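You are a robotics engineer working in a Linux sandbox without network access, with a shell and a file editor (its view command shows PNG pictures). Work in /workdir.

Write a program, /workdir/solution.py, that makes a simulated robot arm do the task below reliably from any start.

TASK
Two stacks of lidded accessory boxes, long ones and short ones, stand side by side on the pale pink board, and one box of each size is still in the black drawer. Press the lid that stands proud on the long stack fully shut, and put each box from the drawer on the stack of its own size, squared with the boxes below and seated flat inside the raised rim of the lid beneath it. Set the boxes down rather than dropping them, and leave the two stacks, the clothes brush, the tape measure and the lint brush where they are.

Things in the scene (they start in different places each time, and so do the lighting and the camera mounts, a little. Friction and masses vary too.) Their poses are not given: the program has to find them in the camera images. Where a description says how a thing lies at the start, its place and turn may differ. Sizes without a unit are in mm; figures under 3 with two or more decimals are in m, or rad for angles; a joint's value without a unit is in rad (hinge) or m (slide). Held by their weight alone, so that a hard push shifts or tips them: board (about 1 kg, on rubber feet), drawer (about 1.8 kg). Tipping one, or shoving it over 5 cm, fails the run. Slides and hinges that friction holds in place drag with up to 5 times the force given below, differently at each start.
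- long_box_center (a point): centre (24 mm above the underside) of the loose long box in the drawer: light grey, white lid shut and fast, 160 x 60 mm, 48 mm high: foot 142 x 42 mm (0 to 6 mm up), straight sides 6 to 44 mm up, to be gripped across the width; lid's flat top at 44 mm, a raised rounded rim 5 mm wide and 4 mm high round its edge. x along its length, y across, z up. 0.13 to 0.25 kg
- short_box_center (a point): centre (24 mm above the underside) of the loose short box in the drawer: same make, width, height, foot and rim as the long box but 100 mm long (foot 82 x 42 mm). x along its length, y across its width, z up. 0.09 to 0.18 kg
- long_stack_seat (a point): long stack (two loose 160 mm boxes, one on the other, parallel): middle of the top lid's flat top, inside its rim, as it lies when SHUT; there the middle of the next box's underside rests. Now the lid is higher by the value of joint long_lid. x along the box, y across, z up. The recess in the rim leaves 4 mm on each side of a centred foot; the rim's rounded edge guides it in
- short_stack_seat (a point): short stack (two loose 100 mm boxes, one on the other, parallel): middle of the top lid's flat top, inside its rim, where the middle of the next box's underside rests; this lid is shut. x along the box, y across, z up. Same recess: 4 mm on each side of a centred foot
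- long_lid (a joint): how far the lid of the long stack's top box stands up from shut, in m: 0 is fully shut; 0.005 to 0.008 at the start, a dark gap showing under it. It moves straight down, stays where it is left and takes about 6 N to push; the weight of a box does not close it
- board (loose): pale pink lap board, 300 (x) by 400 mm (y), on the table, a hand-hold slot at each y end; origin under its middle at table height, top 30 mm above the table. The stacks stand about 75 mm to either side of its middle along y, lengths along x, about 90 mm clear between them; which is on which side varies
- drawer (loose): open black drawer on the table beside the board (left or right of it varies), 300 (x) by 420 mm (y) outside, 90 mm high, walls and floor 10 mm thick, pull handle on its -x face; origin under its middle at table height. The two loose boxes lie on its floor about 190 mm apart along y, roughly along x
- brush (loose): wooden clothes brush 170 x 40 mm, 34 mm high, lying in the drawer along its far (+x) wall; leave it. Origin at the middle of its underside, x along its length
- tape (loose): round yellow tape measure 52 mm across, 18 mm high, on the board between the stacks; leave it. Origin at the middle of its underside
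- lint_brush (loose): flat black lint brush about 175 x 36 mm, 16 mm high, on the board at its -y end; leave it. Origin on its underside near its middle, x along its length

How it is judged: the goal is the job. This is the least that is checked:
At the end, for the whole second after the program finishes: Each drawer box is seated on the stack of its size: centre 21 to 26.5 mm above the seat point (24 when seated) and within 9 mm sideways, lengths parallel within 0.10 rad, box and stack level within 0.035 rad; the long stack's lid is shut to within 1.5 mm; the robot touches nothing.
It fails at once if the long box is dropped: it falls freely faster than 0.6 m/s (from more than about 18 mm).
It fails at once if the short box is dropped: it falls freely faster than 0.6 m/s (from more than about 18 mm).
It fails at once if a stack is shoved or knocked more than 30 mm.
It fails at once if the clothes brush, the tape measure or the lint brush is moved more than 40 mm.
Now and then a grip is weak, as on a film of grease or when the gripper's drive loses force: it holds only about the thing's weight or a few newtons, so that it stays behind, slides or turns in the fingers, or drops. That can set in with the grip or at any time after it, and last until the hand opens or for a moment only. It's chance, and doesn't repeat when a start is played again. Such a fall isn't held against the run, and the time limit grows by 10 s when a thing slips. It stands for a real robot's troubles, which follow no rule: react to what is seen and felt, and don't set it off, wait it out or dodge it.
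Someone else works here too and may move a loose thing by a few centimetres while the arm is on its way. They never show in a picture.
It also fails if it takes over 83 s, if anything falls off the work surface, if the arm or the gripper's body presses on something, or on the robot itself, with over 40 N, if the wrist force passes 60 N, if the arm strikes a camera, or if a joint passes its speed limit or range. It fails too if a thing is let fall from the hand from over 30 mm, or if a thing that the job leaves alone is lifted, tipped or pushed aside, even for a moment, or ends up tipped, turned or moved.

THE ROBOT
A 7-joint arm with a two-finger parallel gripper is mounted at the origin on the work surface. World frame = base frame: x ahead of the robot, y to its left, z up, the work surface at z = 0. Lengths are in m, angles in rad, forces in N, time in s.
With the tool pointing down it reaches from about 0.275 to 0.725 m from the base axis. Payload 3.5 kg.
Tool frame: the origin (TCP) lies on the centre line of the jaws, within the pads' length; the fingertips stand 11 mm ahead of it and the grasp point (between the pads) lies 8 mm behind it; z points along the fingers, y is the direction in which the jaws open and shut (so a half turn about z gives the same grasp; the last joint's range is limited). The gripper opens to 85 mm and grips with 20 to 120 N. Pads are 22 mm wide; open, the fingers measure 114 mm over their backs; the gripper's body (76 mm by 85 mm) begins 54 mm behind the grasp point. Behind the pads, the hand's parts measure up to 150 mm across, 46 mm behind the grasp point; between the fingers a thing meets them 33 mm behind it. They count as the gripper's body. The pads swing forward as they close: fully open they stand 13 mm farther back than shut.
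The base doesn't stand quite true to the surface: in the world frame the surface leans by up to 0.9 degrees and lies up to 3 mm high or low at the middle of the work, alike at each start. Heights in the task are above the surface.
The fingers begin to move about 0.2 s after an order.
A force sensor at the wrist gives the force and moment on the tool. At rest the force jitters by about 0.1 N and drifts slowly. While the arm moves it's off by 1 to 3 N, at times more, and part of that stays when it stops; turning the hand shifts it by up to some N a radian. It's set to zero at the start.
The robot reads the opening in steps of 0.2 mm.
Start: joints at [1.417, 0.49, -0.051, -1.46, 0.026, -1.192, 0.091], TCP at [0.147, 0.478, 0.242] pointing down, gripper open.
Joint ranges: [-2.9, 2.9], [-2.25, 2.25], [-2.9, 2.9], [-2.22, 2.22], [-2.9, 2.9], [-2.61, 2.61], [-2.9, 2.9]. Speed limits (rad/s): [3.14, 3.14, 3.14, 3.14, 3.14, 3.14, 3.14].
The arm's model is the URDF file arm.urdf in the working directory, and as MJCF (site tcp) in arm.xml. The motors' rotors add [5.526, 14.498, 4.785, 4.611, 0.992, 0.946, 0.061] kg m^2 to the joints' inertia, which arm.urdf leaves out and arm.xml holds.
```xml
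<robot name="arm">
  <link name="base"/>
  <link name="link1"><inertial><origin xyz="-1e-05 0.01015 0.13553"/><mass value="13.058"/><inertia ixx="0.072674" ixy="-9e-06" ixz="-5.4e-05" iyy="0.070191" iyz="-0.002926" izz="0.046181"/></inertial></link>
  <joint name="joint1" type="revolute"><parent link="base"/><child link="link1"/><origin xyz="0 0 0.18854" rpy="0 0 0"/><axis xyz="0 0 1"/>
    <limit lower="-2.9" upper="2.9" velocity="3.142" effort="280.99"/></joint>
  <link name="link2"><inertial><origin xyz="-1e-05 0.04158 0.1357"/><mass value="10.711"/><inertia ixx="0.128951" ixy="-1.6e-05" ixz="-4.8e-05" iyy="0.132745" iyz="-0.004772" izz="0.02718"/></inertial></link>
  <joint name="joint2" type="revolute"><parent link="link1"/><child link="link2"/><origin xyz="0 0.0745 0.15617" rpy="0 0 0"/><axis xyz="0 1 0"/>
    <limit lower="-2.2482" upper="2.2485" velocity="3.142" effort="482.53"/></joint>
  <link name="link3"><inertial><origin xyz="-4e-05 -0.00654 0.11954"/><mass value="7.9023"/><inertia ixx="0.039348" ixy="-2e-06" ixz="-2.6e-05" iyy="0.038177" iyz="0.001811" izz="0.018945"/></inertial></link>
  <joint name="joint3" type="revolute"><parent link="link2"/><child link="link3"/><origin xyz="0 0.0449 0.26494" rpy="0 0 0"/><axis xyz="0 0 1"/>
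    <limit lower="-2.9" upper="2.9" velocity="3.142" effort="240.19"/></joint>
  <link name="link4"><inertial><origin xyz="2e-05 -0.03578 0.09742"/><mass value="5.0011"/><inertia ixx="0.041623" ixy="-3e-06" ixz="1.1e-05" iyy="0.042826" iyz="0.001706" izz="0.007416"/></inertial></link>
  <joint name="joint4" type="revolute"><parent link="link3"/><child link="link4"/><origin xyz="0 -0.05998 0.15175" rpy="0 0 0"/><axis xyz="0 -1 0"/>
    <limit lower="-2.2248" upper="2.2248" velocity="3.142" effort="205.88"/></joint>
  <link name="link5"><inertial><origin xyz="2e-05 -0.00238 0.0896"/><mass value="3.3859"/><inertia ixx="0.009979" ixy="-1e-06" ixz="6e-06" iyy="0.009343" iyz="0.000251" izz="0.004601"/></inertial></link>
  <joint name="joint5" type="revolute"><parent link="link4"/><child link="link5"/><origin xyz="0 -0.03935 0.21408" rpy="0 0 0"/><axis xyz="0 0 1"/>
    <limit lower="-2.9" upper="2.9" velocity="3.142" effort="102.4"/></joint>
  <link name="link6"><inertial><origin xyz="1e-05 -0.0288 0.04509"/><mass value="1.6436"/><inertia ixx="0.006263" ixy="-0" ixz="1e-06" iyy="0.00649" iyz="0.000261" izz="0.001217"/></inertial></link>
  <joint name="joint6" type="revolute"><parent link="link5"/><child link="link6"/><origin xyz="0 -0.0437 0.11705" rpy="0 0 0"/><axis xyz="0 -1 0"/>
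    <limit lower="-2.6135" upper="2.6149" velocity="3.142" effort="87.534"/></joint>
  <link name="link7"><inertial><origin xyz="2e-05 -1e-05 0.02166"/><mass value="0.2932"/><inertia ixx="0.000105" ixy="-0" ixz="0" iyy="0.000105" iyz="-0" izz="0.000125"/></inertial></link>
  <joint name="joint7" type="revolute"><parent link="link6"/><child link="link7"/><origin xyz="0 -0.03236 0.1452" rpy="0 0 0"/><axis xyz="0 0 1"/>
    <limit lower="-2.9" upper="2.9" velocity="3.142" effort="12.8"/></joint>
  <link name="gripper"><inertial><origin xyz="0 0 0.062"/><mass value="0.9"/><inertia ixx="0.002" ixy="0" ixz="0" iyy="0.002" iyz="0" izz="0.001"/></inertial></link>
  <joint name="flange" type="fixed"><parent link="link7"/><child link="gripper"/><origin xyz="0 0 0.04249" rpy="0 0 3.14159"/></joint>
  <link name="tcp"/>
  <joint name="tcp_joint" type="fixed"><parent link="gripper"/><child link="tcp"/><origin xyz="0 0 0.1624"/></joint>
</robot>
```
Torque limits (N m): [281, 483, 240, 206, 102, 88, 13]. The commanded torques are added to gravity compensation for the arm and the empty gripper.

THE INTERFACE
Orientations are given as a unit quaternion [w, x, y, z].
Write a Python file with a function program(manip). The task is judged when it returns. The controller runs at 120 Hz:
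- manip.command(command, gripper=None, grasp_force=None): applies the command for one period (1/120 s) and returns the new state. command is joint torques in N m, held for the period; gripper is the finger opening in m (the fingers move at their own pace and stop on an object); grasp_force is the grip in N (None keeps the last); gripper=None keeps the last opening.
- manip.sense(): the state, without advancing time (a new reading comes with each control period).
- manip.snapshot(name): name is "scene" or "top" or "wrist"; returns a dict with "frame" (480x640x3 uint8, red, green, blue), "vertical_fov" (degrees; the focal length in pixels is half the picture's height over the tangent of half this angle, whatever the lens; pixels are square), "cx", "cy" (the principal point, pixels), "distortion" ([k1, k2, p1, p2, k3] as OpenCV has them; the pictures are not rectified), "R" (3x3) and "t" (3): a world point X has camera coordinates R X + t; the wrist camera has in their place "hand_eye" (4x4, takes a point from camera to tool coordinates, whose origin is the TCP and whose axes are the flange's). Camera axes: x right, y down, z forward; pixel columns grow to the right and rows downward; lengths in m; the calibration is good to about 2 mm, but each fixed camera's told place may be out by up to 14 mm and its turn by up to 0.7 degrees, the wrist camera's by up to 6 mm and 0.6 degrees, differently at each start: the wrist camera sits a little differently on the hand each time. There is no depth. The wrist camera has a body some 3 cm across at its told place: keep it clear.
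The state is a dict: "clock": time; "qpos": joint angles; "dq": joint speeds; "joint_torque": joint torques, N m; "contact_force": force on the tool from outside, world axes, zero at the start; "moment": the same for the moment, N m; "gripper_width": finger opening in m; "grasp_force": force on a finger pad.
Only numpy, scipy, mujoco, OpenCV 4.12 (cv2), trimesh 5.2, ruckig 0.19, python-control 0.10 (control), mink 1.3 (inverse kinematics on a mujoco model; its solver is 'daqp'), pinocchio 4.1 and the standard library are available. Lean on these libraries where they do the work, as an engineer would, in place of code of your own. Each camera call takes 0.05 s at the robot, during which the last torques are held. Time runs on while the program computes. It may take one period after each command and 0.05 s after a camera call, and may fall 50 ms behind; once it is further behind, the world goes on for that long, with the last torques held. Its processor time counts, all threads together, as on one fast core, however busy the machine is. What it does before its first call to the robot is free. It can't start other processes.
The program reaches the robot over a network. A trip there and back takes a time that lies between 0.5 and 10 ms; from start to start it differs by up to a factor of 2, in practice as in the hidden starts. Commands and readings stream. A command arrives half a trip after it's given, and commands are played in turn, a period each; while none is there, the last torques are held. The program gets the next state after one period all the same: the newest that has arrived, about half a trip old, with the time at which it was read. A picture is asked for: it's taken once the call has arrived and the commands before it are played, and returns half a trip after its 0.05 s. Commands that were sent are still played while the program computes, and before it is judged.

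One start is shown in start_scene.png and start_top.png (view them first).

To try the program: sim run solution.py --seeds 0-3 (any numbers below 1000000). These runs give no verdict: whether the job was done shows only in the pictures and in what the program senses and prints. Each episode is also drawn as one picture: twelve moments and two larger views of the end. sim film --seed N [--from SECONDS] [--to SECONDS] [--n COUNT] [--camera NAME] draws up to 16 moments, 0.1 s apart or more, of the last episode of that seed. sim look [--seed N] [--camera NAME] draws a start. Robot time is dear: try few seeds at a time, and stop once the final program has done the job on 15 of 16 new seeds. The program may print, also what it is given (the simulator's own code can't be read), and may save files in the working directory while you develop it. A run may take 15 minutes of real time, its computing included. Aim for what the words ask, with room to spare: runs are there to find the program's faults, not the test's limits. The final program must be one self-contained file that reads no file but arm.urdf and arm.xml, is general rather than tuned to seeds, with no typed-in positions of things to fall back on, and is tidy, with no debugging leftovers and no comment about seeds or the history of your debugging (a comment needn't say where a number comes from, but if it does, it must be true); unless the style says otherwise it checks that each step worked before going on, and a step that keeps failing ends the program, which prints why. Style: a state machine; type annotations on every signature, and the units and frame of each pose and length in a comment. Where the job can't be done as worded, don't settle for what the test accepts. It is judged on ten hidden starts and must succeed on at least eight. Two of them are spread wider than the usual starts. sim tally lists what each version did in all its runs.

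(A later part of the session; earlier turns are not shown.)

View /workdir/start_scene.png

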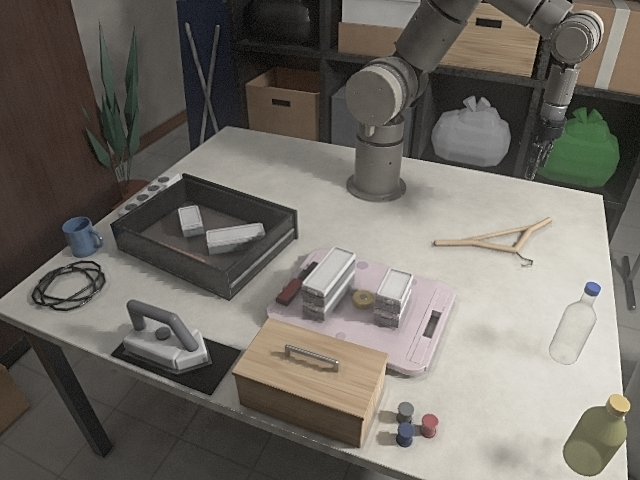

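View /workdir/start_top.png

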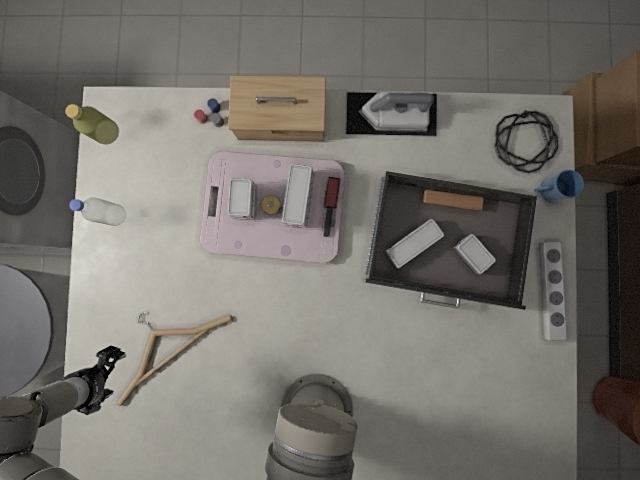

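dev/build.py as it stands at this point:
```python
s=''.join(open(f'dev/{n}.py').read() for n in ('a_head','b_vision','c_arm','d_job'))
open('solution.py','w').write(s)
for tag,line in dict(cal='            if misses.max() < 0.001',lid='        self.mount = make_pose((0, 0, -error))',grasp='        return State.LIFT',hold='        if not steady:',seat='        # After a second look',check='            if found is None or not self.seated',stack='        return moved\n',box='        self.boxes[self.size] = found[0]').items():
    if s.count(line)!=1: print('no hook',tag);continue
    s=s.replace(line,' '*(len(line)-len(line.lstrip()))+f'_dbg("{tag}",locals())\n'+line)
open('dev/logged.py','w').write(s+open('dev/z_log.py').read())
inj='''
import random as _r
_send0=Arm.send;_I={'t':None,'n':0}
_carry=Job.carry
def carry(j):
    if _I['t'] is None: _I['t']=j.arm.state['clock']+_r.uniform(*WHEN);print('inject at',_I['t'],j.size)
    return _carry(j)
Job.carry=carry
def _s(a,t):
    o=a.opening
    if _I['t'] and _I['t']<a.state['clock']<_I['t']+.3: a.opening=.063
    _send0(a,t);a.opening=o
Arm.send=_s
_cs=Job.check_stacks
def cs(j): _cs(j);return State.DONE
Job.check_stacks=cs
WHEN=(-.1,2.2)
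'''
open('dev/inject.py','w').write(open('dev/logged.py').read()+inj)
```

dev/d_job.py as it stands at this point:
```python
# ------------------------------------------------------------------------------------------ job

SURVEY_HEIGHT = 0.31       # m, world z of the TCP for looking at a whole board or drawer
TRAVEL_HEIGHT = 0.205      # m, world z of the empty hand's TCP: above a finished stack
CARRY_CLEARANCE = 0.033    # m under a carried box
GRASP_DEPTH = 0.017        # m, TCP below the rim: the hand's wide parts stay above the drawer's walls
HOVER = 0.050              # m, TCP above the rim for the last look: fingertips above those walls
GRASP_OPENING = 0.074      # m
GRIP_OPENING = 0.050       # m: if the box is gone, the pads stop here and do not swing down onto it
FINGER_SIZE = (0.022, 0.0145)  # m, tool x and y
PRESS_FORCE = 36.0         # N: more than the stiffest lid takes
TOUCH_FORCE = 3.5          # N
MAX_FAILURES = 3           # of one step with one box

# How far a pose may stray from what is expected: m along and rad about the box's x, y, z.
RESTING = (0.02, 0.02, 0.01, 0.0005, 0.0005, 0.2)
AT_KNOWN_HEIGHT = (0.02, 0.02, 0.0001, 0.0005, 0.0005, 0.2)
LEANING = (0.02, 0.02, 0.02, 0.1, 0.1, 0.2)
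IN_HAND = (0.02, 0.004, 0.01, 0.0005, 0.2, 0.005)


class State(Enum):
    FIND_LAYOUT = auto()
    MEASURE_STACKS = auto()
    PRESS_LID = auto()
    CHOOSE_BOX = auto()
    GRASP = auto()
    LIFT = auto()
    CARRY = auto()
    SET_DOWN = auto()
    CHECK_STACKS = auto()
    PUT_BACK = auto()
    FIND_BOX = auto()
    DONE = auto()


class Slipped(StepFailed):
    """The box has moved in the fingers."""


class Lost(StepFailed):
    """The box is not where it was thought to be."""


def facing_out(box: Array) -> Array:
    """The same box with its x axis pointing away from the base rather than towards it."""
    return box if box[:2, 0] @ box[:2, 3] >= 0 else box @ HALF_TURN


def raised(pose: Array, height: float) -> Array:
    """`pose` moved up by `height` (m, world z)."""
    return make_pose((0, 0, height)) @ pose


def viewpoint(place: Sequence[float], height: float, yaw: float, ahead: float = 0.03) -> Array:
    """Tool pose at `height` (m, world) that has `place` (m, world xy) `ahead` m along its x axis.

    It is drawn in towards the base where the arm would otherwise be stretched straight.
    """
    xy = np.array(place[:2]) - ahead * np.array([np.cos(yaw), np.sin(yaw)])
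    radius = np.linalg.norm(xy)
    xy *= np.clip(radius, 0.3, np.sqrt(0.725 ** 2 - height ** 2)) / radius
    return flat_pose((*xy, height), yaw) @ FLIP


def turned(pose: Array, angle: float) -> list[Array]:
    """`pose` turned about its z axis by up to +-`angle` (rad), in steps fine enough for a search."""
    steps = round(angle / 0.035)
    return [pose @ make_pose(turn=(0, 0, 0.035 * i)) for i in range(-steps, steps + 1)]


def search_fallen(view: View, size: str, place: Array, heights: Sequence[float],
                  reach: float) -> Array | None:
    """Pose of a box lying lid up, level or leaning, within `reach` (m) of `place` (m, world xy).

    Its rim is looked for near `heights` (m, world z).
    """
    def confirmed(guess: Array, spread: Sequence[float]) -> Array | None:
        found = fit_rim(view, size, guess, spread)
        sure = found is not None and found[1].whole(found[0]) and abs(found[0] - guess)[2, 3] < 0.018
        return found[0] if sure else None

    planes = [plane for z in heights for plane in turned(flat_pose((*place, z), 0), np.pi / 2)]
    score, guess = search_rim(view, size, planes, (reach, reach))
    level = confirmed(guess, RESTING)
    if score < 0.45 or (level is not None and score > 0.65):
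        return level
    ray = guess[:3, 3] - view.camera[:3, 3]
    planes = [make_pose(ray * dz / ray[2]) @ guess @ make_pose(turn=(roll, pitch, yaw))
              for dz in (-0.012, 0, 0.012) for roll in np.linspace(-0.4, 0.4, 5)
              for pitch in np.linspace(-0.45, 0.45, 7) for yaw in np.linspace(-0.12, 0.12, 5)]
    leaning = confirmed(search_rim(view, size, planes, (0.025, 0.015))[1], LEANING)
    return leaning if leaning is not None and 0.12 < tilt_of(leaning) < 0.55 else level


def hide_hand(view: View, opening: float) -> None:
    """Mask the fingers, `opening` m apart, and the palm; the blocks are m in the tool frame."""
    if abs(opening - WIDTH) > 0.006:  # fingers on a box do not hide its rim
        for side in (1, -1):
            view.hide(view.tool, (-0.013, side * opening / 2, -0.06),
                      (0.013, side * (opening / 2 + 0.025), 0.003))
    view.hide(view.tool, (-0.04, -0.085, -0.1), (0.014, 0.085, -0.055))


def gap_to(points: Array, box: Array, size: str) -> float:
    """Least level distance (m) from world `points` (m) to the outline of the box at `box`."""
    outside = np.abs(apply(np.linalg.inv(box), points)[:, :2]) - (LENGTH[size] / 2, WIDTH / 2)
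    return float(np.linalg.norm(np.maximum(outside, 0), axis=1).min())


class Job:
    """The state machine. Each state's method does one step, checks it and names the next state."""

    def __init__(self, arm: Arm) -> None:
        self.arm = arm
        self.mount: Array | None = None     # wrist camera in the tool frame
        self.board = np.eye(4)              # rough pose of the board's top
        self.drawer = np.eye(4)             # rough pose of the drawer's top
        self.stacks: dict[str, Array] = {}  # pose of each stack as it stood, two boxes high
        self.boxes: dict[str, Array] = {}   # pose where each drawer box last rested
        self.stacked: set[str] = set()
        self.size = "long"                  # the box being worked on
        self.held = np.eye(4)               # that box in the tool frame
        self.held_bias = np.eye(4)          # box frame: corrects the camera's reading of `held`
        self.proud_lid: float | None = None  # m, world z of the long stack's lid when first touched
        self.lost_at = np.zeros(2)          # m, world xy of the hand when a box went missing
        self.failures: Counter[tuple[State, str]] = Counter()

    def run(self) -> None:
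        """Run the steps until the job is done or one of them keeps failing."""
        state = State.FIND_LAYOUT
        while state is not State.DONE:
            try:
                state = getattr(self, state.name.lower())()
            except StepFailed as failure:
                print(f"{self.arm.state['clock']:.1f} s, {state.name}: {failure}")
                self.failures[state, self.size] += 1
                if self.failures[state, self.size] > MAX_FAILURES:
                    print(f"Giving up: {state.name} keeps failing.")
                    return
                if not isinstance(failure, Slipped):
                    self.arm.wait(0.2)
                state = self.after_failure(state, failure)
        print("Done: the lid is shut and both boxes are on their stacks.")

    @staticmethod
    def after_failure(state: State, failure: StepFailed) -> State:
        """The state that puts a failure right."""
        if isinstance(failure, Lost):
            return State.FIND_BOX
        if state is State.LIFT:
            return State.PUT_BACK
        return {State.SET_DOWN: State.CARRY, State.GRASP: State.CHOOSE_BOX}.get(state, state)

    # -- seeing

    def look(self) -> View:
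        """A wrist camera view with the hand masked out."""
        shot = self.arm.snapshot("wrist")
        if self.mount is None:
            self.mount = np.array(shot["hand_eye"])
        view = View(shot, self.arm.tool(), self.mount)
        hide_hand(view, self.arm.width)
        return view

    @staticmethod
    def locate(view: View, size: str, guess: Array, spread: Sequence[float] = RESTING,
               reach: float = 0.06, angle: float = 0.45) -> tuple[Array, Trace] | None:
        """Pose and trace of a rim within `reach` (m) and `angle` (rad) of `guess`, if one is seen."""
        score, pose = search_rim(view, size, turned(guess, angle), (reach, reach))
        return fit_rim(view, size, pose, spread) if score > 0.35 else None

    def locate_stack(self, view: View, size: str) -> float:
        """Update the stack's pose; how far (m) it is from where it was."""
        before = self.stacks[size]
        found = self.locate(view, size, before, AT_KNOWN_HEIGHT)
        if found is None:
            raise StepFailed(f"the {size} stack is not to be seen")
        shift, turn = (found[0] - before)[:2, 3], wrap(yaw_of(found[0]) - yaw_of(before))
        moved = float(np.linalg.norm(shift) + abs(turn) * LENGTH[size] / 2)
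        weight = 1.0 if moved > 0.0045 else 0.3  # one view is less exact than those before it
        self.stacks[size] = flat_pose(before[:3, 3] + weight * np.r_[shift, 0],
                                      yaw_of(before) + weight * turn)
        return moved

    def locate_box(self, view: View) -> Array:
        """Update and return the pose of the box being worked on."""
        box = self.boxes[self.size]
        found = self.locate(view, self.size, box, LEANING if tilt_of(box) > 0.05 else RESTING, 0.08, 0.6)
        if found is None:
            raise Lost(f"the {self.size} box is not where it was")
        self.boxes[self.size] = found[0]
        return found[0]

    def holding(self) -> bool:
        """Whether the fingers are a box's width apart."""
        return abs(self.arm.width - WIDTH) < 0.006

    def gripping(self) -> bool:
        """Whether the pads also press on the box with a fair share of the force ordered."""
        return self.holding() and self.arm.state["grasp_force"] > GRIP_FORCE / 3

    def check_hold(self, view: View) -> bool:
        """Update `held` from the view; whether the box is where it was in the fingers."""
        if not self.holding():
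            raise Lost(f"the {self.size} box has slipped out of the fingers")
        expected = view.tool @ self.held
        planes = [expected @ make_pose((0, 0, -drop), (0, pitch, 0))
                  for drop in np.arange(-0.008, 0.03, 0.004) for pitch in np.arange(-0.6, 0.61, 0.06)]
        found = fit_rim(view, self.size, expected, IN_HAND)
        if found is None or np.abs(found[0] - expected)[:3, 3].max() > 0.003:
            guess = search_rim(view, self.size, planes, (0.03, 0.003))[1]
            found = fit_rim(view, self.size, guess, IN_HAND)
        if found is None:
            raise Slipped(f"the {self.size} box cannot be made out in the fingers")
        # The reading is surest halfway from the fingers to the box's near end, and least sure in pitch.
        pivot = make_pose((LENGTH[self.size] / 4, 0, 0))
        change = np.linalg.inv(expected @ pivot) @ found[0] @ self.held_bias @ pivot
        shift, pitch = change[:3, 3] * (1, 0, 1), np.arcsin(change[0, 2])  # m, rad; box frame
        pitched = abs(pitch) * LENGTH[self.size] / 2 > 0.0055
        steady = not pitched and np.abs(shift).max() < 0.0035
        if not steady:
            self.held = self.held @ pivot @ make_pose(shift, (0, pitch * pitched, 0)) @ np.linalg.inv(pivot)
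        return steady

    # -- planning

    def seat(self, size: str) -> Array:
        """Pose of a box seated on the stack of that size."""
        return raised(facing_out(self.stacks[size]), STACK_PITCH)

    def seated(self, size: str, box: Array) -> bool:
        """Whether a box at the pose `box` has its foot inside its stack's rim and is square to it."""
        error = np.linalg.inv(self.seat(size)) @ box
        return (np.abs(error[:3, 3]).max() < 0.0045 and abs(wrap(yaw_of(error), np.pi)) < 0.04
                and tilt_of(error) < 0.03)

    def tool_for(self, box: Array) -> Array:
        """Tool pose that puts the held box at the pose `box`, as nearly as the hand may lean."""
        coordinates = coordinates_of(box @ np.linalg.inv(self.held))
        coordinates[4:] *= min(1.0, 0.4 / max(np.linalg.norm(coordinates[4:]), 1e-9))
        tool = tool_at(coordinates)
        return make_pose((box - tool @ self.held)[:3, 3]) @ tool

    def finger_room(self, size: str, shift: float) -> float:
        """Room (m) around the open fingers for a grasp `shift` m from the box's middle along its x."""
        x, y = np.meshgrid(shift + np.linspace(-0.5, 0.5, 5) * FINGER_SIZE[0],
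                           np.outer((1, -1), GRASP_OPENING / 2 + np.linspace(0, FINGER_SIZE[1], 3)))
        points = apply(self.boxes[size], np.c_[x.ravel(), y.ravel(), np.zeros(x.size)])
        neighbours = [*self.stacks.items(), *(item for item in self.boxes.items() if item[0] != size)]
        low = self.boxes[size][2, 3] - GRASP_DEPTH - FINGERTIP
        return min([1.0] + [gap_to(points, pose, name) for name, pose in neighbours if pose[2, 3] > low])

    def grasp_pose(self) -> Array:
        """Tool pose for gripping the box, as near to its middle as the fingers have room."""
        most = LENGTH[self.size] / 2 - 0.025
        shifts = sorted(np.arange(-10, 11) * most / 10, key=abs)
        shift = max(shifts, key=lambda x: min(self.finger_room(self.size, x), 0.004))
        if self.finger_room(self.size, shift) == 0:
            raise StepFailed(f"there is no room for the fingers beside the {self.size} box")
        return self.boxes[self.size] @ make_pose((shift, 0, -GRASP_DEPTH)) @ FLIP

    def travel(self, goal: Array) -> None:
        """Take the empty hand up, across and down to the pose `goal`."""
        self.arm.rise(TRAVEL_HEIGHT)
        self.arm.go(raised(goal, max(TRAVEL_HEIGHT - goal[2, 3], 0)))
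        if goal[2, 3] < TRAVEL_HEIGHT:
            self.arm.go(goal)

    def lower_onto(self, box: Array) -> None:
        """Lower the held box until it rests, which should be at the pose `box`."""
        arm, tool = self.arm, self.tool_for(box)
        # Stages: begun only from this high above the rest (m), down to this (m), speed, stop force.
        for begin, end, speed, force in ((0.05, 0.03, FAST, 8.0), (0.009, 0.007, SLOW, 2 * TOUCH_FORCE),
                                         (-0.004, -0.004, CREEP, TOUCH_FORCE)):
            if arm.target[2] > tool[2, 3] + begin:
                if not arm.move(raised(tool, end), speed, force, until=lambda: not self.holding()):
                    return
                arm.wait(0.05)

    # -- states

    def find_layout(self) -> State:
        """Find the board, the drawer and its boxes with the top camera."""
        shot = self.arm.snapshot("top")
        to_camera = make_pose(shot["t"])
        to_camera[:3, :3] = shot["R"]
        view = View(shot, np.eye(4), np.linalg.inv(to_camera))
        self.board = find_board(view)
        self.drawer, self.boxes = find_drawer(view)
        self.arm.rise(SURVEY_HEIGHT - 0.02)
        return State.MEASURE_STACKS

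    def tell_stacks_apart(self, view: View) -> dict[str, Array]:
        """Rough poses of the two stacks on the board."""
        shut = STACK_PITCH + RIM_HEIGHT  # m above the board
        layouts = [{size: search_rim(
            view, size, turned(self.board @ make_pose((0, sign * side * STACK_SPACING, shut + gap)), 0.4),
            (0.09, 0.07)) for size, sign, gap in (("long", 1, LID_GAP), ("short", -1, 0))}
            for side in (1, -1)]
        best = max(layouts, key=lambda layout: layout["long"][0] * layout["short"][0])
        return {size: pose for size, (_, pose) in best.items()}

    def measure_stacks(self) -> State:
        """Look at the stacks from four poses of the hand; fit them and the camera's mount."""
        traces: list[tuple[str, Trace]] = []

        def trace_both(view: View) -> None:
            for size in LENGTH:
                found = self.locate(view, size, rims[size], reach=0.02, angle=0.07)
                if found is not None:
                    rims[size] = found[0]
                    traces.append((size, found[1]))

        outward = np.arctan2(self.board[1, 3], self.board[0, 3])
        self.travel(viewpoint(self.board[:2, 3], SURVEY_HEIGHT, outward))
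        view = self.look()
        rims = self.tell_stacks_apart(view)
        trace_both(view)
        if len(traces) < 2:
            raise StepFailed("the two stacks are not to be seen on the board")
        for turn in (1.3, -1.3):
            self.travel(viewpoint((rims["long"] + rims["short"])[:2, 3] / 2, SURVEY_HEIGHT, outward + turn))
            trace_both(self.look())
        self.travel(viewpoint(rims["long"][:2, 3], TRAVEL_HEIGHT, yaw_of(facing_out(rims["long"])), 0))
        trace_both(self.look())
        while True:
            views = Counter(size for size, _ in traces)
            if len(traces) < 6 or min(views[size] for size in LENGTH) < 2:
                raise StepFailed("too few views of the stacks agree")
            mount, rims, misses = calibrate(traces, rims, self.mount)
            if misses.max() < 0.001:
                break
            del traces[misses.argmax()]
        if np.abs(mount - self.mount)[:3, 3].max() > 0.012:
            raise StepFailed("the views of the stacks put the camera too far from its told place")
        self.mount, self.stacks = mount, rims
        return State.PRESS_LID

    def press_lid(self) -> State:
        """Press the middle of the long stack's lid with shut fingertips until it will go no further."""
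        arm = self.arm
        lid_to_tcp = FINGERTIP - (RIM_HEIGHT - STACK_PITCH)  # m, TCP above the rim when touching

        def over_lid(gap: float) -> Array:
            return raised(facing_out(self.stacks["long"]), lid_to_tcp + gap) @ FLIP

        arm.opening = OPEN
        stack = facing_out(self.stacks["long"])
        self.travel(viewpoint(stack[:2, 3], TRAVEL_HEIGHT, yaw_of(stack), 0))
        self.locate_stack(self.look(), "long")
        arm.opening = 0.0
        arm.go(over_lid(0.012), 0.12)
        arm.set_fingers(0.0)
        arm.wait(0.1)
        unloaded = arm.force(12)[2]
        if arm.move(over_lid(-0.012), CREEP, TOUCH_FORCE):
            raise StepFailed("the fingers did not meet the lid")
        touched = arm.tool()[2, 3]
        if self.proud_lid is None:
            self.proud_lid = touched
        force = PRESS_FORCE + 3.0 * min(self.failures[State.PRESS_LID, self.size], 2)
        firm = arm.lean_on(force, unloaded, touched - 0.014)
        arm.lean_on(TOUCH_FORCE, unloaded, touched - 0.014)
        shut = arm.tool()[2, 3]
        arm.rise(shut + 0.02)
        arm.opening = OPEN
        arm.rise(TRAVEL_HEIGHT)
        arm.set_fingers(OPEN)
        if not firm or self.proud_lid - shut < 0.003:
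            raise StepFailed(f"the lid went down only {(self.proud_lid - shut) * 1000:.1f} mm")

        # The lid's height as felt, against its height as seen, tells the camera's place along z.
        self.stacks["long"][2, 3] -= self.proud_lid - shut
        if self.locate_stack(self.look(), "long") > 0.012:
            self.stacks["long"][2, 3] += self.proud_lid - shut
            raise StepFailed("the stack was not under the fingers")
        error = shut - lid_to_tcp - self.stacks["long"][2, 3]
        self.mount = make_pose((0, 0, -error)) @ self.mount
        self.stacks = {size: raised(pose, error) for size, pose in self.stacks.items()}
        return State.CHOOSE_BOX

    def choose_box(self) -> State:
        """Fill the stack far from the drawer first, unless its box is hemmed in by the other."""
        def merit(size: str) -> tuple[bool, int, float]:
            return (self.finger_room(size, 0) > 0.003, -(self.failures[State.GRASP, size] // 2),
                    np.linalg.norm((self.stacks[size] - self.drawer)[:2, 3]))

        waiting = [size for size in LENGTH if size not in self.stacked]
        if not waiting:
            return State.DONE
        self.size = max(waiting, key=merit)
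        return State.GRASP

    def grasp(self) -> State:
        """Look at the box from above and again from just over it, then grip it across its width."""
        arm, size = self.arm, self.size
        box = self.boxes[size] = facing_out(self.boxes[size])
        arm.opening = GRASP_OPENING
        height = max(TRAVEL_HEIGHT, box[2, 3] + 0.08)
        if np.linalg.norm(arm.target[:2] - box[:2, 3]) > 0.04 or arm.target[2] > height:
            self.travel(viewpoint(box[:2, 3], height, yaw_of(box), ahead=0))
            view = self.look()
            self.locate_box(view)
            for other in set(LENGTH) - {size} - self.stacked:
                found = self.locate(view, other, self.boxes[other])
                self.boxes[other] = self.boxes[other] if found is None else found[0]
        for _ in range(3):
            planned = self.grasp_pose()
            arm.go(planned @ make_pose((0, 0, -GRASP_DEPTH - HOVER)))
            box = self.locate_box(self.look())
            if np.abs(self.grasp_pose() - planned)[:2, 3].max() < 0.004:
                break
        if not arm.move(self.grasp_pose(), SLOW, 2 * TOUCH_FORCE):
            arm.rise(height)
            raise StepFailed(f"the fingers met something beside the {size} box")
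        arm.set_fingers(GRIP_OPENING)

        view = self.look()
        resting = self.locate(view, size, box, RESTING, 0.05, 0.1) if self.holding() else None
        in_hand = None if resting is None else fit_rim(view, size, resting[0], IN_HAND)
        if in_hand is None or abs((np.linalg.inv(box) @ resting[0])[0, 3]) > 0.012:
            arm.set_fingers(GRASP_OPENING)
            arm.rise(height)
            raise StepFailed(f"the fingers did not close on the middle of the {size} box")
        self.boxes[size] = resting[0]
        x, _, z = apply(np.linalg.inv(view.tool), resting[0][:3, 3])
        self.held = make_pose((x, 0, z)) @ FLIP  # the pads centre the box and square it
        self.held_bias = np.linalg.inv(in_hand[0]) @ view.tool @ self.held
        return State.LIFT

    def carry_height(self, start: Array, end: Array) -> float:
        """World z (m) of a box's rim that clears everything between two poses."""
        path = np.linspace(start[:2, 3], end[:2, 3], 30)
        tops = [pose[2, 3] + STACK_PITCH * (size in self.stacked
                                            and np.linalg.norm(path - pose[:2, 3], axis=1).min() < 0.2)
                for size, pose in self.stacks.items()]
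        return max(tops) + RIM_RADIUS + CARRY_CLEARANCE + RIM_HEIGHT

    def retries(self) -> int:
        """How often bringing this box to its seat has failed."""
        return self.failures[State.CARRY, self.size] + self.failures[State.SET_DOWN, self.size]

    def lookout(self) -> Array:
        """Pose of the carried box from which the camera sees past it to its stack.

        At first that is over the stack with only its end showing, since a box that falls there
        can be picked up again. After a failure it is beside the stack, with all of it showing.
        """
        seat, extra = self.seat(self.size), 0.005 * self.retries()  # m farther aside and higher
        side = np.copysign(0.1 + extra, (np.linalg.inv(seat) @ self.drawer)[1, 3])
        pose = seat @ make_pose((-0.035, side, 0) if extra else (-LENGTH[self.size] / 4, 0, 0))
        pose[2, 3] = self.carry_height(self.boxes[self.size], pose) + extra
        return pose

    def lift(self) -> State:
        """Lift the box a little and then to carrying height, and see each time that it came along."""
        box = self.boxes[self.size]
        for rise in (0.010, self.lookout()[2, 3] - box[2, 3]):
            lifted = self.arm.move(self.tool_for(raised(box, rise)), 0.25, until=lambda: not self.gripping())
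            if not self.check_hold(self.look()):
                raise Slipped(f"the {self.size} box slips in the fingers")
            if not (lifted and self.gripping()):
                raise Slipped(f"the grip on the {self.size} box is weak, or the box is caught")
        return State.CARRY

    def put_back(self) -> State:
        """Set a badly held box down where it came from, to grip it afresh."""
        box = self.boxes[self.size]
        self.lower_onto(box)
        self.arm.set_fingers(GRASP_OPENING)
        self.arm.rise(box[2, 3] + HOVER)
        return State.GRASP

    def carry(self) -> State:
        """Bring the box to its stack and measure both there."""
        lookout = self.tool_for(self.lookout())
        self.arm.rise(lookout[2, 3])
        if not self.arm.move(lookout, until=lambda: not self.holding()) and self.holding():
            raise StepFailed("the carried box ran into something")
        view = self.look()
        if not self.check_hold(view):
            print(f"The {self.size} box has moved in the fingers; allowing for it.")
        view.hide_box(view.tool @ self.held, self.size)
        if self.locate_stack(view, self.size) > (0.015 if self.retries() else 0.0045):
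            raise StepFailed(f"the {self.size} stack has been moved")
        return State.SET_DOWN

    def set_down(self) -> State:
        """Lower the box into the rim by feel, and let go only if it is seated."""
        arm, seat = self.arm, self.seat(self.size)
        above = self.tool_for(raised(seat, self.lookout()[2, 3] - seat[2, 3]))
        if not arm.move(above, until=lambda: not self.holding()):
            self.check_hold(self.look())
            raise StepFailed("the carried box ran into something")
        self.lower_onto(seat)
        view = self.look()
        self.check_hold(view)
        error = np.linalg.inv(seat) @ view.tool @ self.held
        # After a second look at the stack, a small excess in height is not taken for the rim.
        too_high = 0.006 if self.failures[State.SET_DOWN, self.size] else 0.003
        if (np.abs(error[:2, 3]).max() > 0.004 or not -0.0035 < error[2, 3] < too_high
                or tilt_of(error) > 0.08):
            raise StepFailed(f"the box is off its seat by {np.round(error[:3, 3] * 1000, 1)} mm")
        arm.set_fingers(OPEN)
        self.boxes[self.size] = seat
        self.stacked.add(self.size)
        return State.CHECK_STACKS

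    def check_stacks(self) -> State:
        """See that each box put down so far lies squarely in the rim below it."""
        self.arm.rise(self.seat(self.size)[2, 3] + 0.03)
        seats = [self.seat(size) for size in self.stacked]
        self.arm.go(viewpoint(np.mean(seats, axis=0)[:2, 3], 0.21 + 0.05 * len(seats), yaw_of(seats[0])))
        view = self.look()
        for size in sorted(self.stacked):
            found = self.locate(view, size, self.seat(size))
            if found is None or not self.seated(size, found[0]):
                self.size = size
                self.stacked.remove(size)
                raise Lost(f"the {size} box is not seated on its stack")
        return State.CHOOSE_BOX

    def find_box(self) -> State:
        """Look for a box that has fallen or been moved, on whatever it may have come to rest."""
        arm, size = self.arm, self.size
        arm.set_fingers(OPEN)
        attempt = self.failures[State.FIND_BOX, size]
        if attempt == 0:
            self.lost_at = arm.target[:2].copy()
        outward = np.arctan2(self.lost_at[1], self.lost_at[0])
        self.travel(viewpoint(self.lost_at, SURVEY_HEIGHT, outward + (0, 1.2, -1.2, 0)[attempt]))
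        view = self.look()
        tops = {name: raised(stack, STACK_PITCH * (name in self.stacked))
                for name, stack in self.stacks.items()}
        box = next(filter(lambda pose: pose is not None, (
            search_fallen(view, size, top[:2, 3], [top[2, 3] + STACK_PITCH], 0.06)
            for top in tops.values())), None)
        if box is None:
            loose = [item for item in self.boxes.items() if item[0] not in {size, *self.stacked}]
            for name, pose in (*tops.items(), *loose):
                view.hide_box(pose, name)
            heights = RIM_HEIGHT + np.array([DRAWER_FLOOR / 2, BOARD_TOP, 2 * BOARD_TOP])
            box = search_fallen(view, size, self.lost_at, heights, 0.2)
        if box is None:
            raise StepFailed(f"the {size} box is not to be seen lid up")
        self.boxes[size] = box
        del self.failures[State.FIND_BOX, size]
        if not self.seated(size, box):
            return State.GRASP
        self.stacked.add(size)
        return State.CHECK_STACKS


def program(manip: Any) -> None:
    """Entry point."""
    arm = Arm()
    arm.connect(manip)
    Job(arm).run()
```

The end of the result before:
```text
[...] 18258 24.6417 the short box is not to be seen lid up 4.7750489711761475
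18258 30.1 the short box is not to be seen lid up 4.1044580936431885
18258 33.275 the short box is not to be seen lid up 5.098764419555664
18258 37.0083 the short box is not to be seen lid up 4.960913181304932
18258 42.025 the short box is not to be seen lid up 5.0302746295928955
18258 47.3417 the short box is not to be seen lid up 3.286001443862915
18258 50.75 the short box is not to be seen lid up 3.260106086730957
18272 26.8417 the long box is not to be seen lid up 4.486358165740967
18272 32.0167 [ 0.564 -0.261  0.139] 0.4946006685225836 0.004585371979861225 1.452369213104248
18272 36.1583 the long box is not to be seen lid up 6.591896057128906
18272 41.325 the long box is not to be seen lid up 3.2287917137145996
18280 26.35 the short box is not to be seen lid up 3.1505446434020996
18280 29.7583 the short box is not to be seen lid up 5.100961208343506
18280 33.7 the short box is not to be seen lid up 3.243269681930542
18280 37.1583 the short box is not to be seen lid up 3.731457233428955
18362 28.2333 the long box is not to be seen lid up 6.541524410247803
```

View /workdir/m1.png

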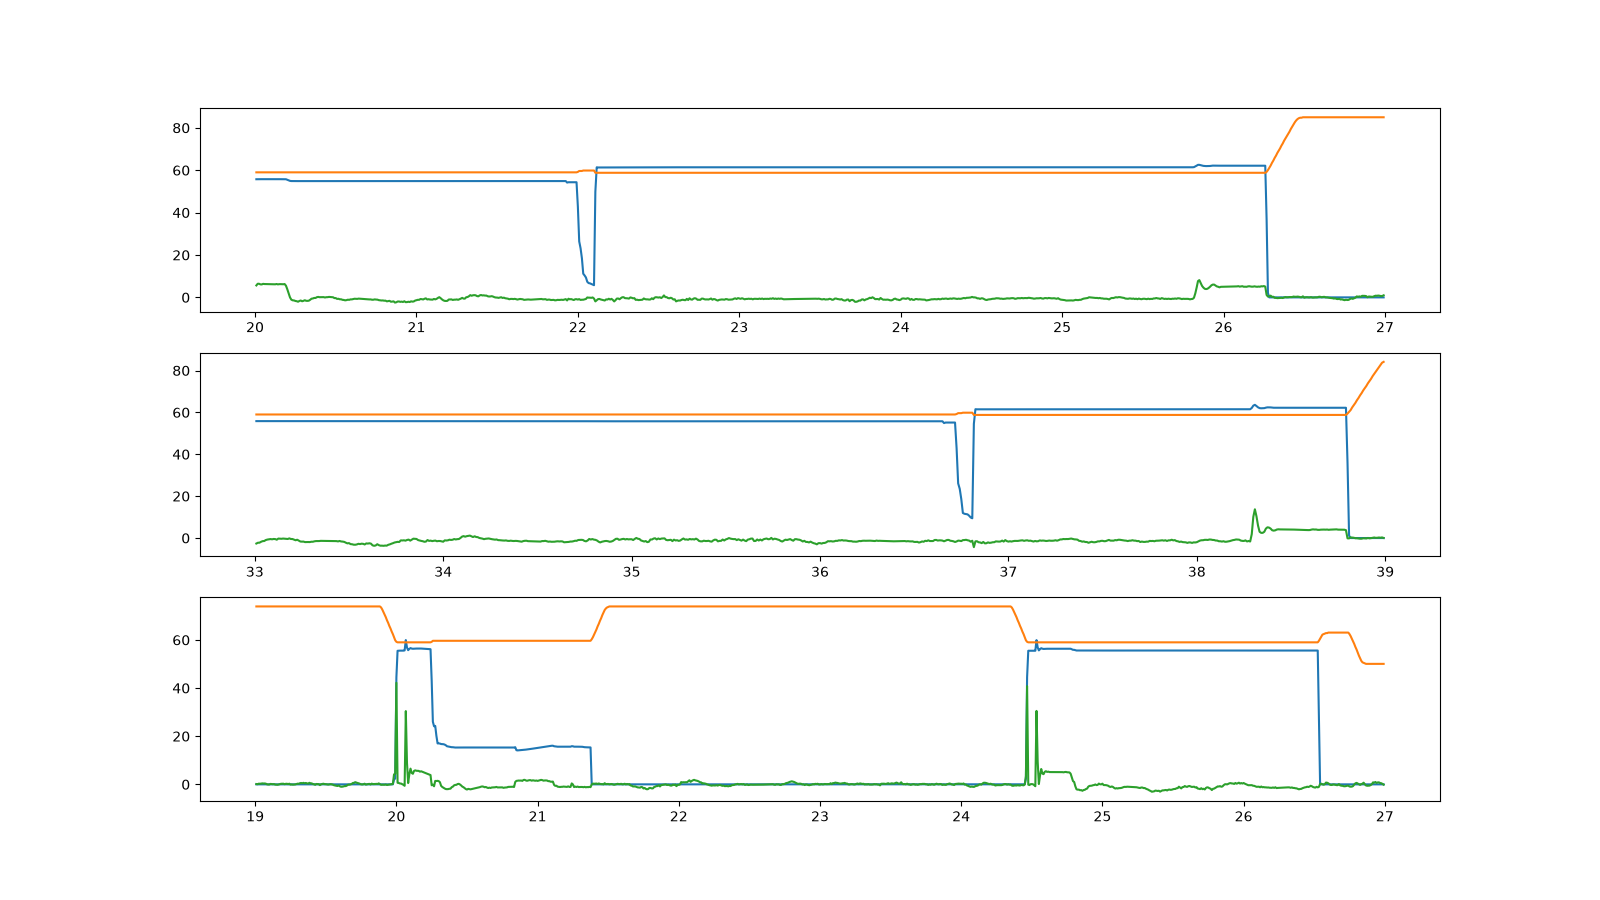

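```bash
cd /workdir; python3 - <<'E'
def sub(s,a,b):
    assert s.count(a)==1,a
    return s.replace(a,b)
s=open('dev/d_job.py').read()
s=sub(s,"> GRIP_FORCE / 3","> 0.7 * GRIP_FORCE").replace("with a fair share of the force ordered","with most of the force ordered")
s=sub(s,"                  reach: float) -> Array | None:\n    \"\"\"Pose of a box lying lid up, level or leaning, within","                  reach: float, may_lean: bool) -> Array | None:\n    \"\"\"Pose of a box lying lid up within")
s=sub(s,"if score < 0.45 or (level","if not may_lean or score < 0.45 or (level")
s=sub(s,"STACK_PITCH], 0.06)","STACK_PITCH], 0.06, may_lean=False)");s=sub(s,"heights, 0.2)","heights, 0.2, may_lean=True)")
open('dev/d_job.py','w').write(s)
E
python3 dev/build.py; OMP_NUM_THREADS=1 python3 dev/replay.py | tail -17 | grep -v "not to be"; sim run dev/logged.py --seeds 24,27-33
```

```text
18216 29.8917 [0.4   0.35  0.063] 1.2795143909292635e-05 0.06347899092128982 4.175449848175049
seed 24: ran (42.11 s, 0.67 s of it while the program computed)
  peaks (forces smoothed over 0.04 s; joint_speed as a share of its limit): {'wrist_N': 37.19, 'joint_speed': 0.57}
  printed:
    8.1 cal [-5.058   4.7294  0.    ] [0.17 0.36 0.22 0.23 0.26 0.15 0.28 0.45]
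    13.8 lid travel 7.2 zerr 2.9 long-short 1.0
    16.1   box [ 20.   14.6  -2.3   0.   -0.1 -13.9]
    19.3 long held [-0.6  0.  15.2  0.   0.   0. ] bias [-0.2 -9.3] w 0.059
    25.4   seat [ 0.3 -0.1  0.7 -0.1 -0.7 -0.3]
    27.4   check long [ 0.4 -0.  -0.  -0.   0.1 -5.2]
    29.2   box [ 16.2  14.3  -0.2   0.   -0.  -32.3]
    32.4 short held [-0.8  0.  15.8  0.   0.   0. ] bias [ 0.1 -6.1] w 0.059
    38.6   seat [ 0.2  0.2  0.6  0.4 -0.6 -0.1]
    40.7   check long [ 0.7  0.5 -0.4 -0.1  0.  -3.9]
    40.7   check short [ 0.9  0.5  0.3  0.  -0.  -0.3]
    Done: the lid is shut and both boxes are on their stacks.
    weak ticks 19 log 18853_673
seed 27: ran (54.46 s, 0.77 s of it while the program computed)
  peaks (forces smoothed over 0.04 s; joint_speed as a share of its limit): {'wrist_N': 37.14, 'joint_speed': 0.63}
  printed:
    7.8 cal [-1.122  -4.0691  0.    ] [0.32 0.28 0.22 0.31 0.31 0.14 0.25 0.35]
    13.3 lid travel 6.7 zerr 3.4 long-short -0.1
    15.3   box [-8.  -8.8  1.3 -0.  -0.  25.9]
    19.9 s, GRASP: the fingers did not close on the middle of the long box
    24.5 s, GRASP: the fingers did not close on the middle of the long box
    26.5   box [-8.5  8.6 -1.8 -0.   0.1  7.1]
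    29.6 short held [-0.   0.  15.1  0.   0.   0. ] bias [ 0.2 13.6] w 0.059
    33.3   stack short [21.7 60.7  0.   0.  -0.  12.3]
    33.3 s, CARRY: the short stack has been moved
    34.6   hold [   1.4    0.5    2.3   -1.  -135.3   -2.6]
    The short box has moved in the fingers; allowing for it.
    34.6 s, CARRY: the short stack is not to be seen
    36.0   hold [ -2.4   0.3  -2.9  -1.7 124.3  -1.2]
    The short box has moved in the fingers; allowing for it.
    36.0   stack short [-22.3 -59.9  -0.   -0.   -0.   -7.4]
    36.0 s, CARRY: the short stack has been moved
    40.4   seat [ 0.3 -0.1 -3.  -0.2 -1.   0.2]
    42.4   check short [ 0.7  1.1 -1.9 -0.   0.  -4.5]
    44.0   box [ 0.7 -0.2  0.2 -0.  -0.1 -0.5]
    48.5 s, GRASP: the fingers did not close on the middle of the long box
    53.1 s, GRASP: the fingers did not close on the middle of the long box
    Giving up: GRASP keeps failing.
    weak ticks 36 log 18894_674
seed 28: ran (44.03 s, 0.73 s of it while the program computed)
  peaks (forces smoothed over 0.04 s; joint_speed as a share of its limit): {'wrist_N': 36.78, 'joint_speed': 0.62}
  printed:
    9.8 cal [-1.7657  2.1733  0.    ] [0.25 0.19 0.28 0.45 0.11 0.2  0.33 0.39]
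    15.9 lid travel 7.3 zerr 3.6 long-short -0.0
    17.3   box [ -2.  -13.5   3.4   0.    0.1 -12. ]
    20.5 short held [ 0.   0.  15.6  0.   0.   0. ] bias [ 0.4 25.1] w 0.059
    26.2   seat [ 0.  -0.2 -0.4 -0.8 -0.  -0.6]
    28.5   check short [-0.3  1.  -1.  -0.   0.1 -1.2]
    31.0   box [ 0.2 -0.5  0.6 -0.  -0.  -0.6]
    34.2 long held [ 0.6  0.  15.3  0.   0.   0. ] bias [-0.2 -5.5] w 0.059
    40.4   seat [ 0.1 -0.2  2.2 -0.8 -0.4 -0.4]
    42.7   check long [-0.8  0.9  0.1 -0.1  0.  -3.1]
    42.7   check short [-0.5  0.8  0.4  0.   0.  -2.1]
    Done: the lid is shut and both boxes are on their stacks.
    weak ticks 19 log 18859_676
seed 29: ran (43.7 s, 0.56 s of it while the program computed)
  peaks (forces smoothed over 0.04 s; joint_speed as a share of its limit): {'wrist_N': 36.07, 'joint_speed': 0.59}
  printed:
    9.7 cal [1.5191 0.6031 0.    ] [0.31 0.31 0.51 0.31 0.17 0.34 0.34 0.29]
    15.8 lid travel 8.0 zerr -2.4 long-short -1.8
    17.6   box [  1.2  -1.1   1.7  -0.   -0.  -27.9]
    20.9 long held [-0.4  0.  15.3  0.   0.   0. ] bias [ 0.7 19.5] w 0.059
    26.5   seat [ 0.1 -0.2  0.  -0.6 -0.2  0.1]
    28.5   check long [ 0.1  0.3 -0.4 -0.   0.1 -4.4]
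    30.8   box [  0.9   4.3   3.6   0.    0.  -19.1]
    33.9 short held [-1.  0. 15.  0.  0.  0.] bias [ 0.3 19.4] w 0.059
    37.6   stack short [ 0.  -1.5 -0.  -0.   0.  26.7]
    40.2   hold [  1.5   0.7   0.8   1.  -73.4   5.1]
    40.2   seat [ 0.3  0.  -1.  -0.  -0.7 -0.3]
    42.4   check long [ 0.4  0.4  0.6 -0.1 -0.1 -3.2]
    42.4   check short [ 1.1  1.2 -1.1 -0.1  0.1  1.2]
    Done: the lid is shut and both boxes are on their stacks.
    weak ticks 19 log 18861_675
seed 30: ran (43.45 s, 0.79 s of it while the program computed)
  peaks (forces smoothed over 0.04 s; joint_speed as a share of its limit): {'wrist_N': 37.67, 'joint_speed': 0.56}
  printed:
    9.4 cal [ 3.6085 -1.1971  0.    ] [0.27 0.31 0.13 0.2  0.24 0.28 0.2  0.37]
    14.9 lid travel 5.3 zerr 2.7 long-short 0.7
    16.5   box [  8.7  11.8   3.6  -0.    0.1 -18.2]
    19.6 short held [-0.2  0.  14.1  0.   0.   0. ] bias [ 0.2 26.6] w 0.059
    25.4   seat [ 0.1 -0.3 -1.5 -0.6 -0.4  0. ]
    27.4   check short [-0.1  0.5 -1.2  0.   0.1 -0.3]
    29.9   box [-0.   0.5  0.7  0.  -0.1  5.3]
    33.1 long held [-0.   0.  15.3  0.   0.   0. ] bias [-0.  -5.3] w 0.059
    40.0   seat [ 0.1 -0.2  1.  -0.7 -0.4 -0.3]
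    42.0   check long [ 0.3  1.3 -1.5 -0.1  0.  -3. ]
    42.0   check short [ 0.1  0.6  1.  -0.  -0.  -0.8]
    Done: the lid is shut and both boxes are on their stacks.
    weak ticks 18 log 19004_522
seed 31: ran (41.98 s, 0.62 s of it while the program computed)
  peaks (forces smoothed over 0.04 s; joint_speed as a share of its limit): {'wrist_N': 36.53, 'joint_speed': 0.65}
  printed:
    8.0 cal [-4.1462 -2.1345  0.    ] [0.21 0.26 0.35 0.25 0.17 0.23 0.21 0.31]
    13.7 lid travel 7.9 zerr 0.4 long-short -2.0
    15.3   box [ -7.6 -13.5  -1.7   0.   -0.   34.4]
    18.4 short held [ 0.4  0.  15.1  0.   0.   0. ] bias [ 0.5 30.3] w 0.059
    24.0   seat [ 0.4 -0.1 -0.9 -0.  -1.   1.2]
    26.1   check short [-0.1 -0.2 -1.5  0.   0.  -2.5]
    28.5   box [ 1.1  1.1  2.4 -0.   0.1  2.1]
    31.7 long held [ 0.2  0.  16.3  0.   0.   0. ] bias [ 0.  -3.9] w 0.059
    38.5   seat [ 0.2  0.3 -0.6  0.4 -0.3  0.8]
    40.6   check long [-0.   0.5  0.4 -0.1 -0.1  0.5]
    40.6   check short [ 0.3  0.9 -0.3  0.  -0.1 10.2]
    Done: the lid is shut and both boxes are on their stacks.
    weak ticks 18 log 19004_634
seed 32: ran (46.56 s, 0.9 s of it while the program computed)
  peaks (forces smoothed over 0.04 s; joint_speed as a share of its limit): {'wrist_N': 37.28, 'joint_speed': 0.59}
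  printed:
    8.0 cal [-1.1108 -0.2519  0.    ] [0.27 0.19 0.26 0.22 0.2  0.26 0.35 0.33]
    13.9 lid travel 7.9 zerr -1.7 long-short 1.3
    16.2   box [ 15.6 -19.5  -2.4  -0.    0.  -17.1]
    19.5 long held [-0.1  0.  16.2  0.   0.   0. ] bias [0.3 9.5] w 0.059
    20.0   hold [ 0.4 -0.2 -6.9 -0.8 -5.2 -4.3]
    20.0 s, LIFT: the long box slips in the fingers
    23.8 long held [-0.3  0.  16.   0.   0.   0. ] bias [0.1 5.2] w 0.059
    30.1   seat [ 0.2  0.1 -0.   0.3 -0.7 -0.5]
    32.1   check long [-0.1  0.2  0.8 -0.   0.1 -8.4]
    33.9   box [ 21.7 -10.5   0.1   0.   -0.   23.8]
    37.1 short held [-0.6  0.  15.4  0.   0.   0. ] bias [0.1 1.1] w 0.059
    43.1   seat [ 0.3 -0.1  0.4 -0.3 -0.9  0.3]
    45.1   check long [ 0.6  0.8  1.6 -0.  -0.  -5.4]
    45.1   check short [ 0.2  0.1  0.5 -0.  -0.  -1.5]
    Done: the lid is shut and both boxes are on their stacks.
    weak ticks 42 log 19029_696
seed 33: ran (41.63 s, 0.66 s of it while the program computed)
  peaks (forces smoothed over 0.04 s; joint_speed as a share of its limit): {'wrist_N': 36.62, 'joint_speed': 0.57}
  printed:
    8.0 cal [-5.4196 -1.0816  0.    ] [0.24 0.35 0.23 0.19 0.25 0.29 0.28 0.38]
    13.6 lid travel 6.2 zerr 1.5 long-short 1.3
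    15.9   box [ 2.9  1.  -2.2  0.   0.  17. ]
    19.2 long held [ 0.4  0.  15.4  0.   0.   0. ] bias [ 0.4 12.3] w 0.059
    25.4   seat [ 0.4 -0.1  0.1  0.1 -1.  -0.3]
    27.4   check long [-0.5  0.1 -0.1 -0.   0.1 -2.6]
    29.2   box [ 3.4  1.6 -0.1 -0.   0.   9.9]
    32.3 short held [ 0.4  0.  14.7  0.   0.   0. ] bias [ 0.2 25.1] w 0.059
    38.1   seat [ 0.2 -0.1 -0.6 -0.  -0.7 -0.4]
    40.2   check long [ 0.1  0.7 -0.1 -0.1  0.1 -2.8]
    40.2   check short [-0.7  0.5  0.9 -0.  -0.  -4.4]
    Done: the lid is shut and both boxes are on their stacks.
    weak ticks 19 log 19037_504
seed 24 drawn, picture: /workdir/pics/film_37_24.png
seed 27 drawn, picture: /workdir/pics/film_37_27.png
seed 28 drawn, picture: /workdir/pics/film_37_28.png
seed 29 drawn, picture: /workdir/pics/film_37_29.png
seed 30 drawn, picture: /workdir/pics/film_37_30.png
seed 31 drawn, picture: /workdir/pics/film_37_31.png
seed 32 drawn, picture: /workdir/pics/film_37_32.png
seed 33 drawn, picture: /workdir/pics/film_37_33.png
8 run
```

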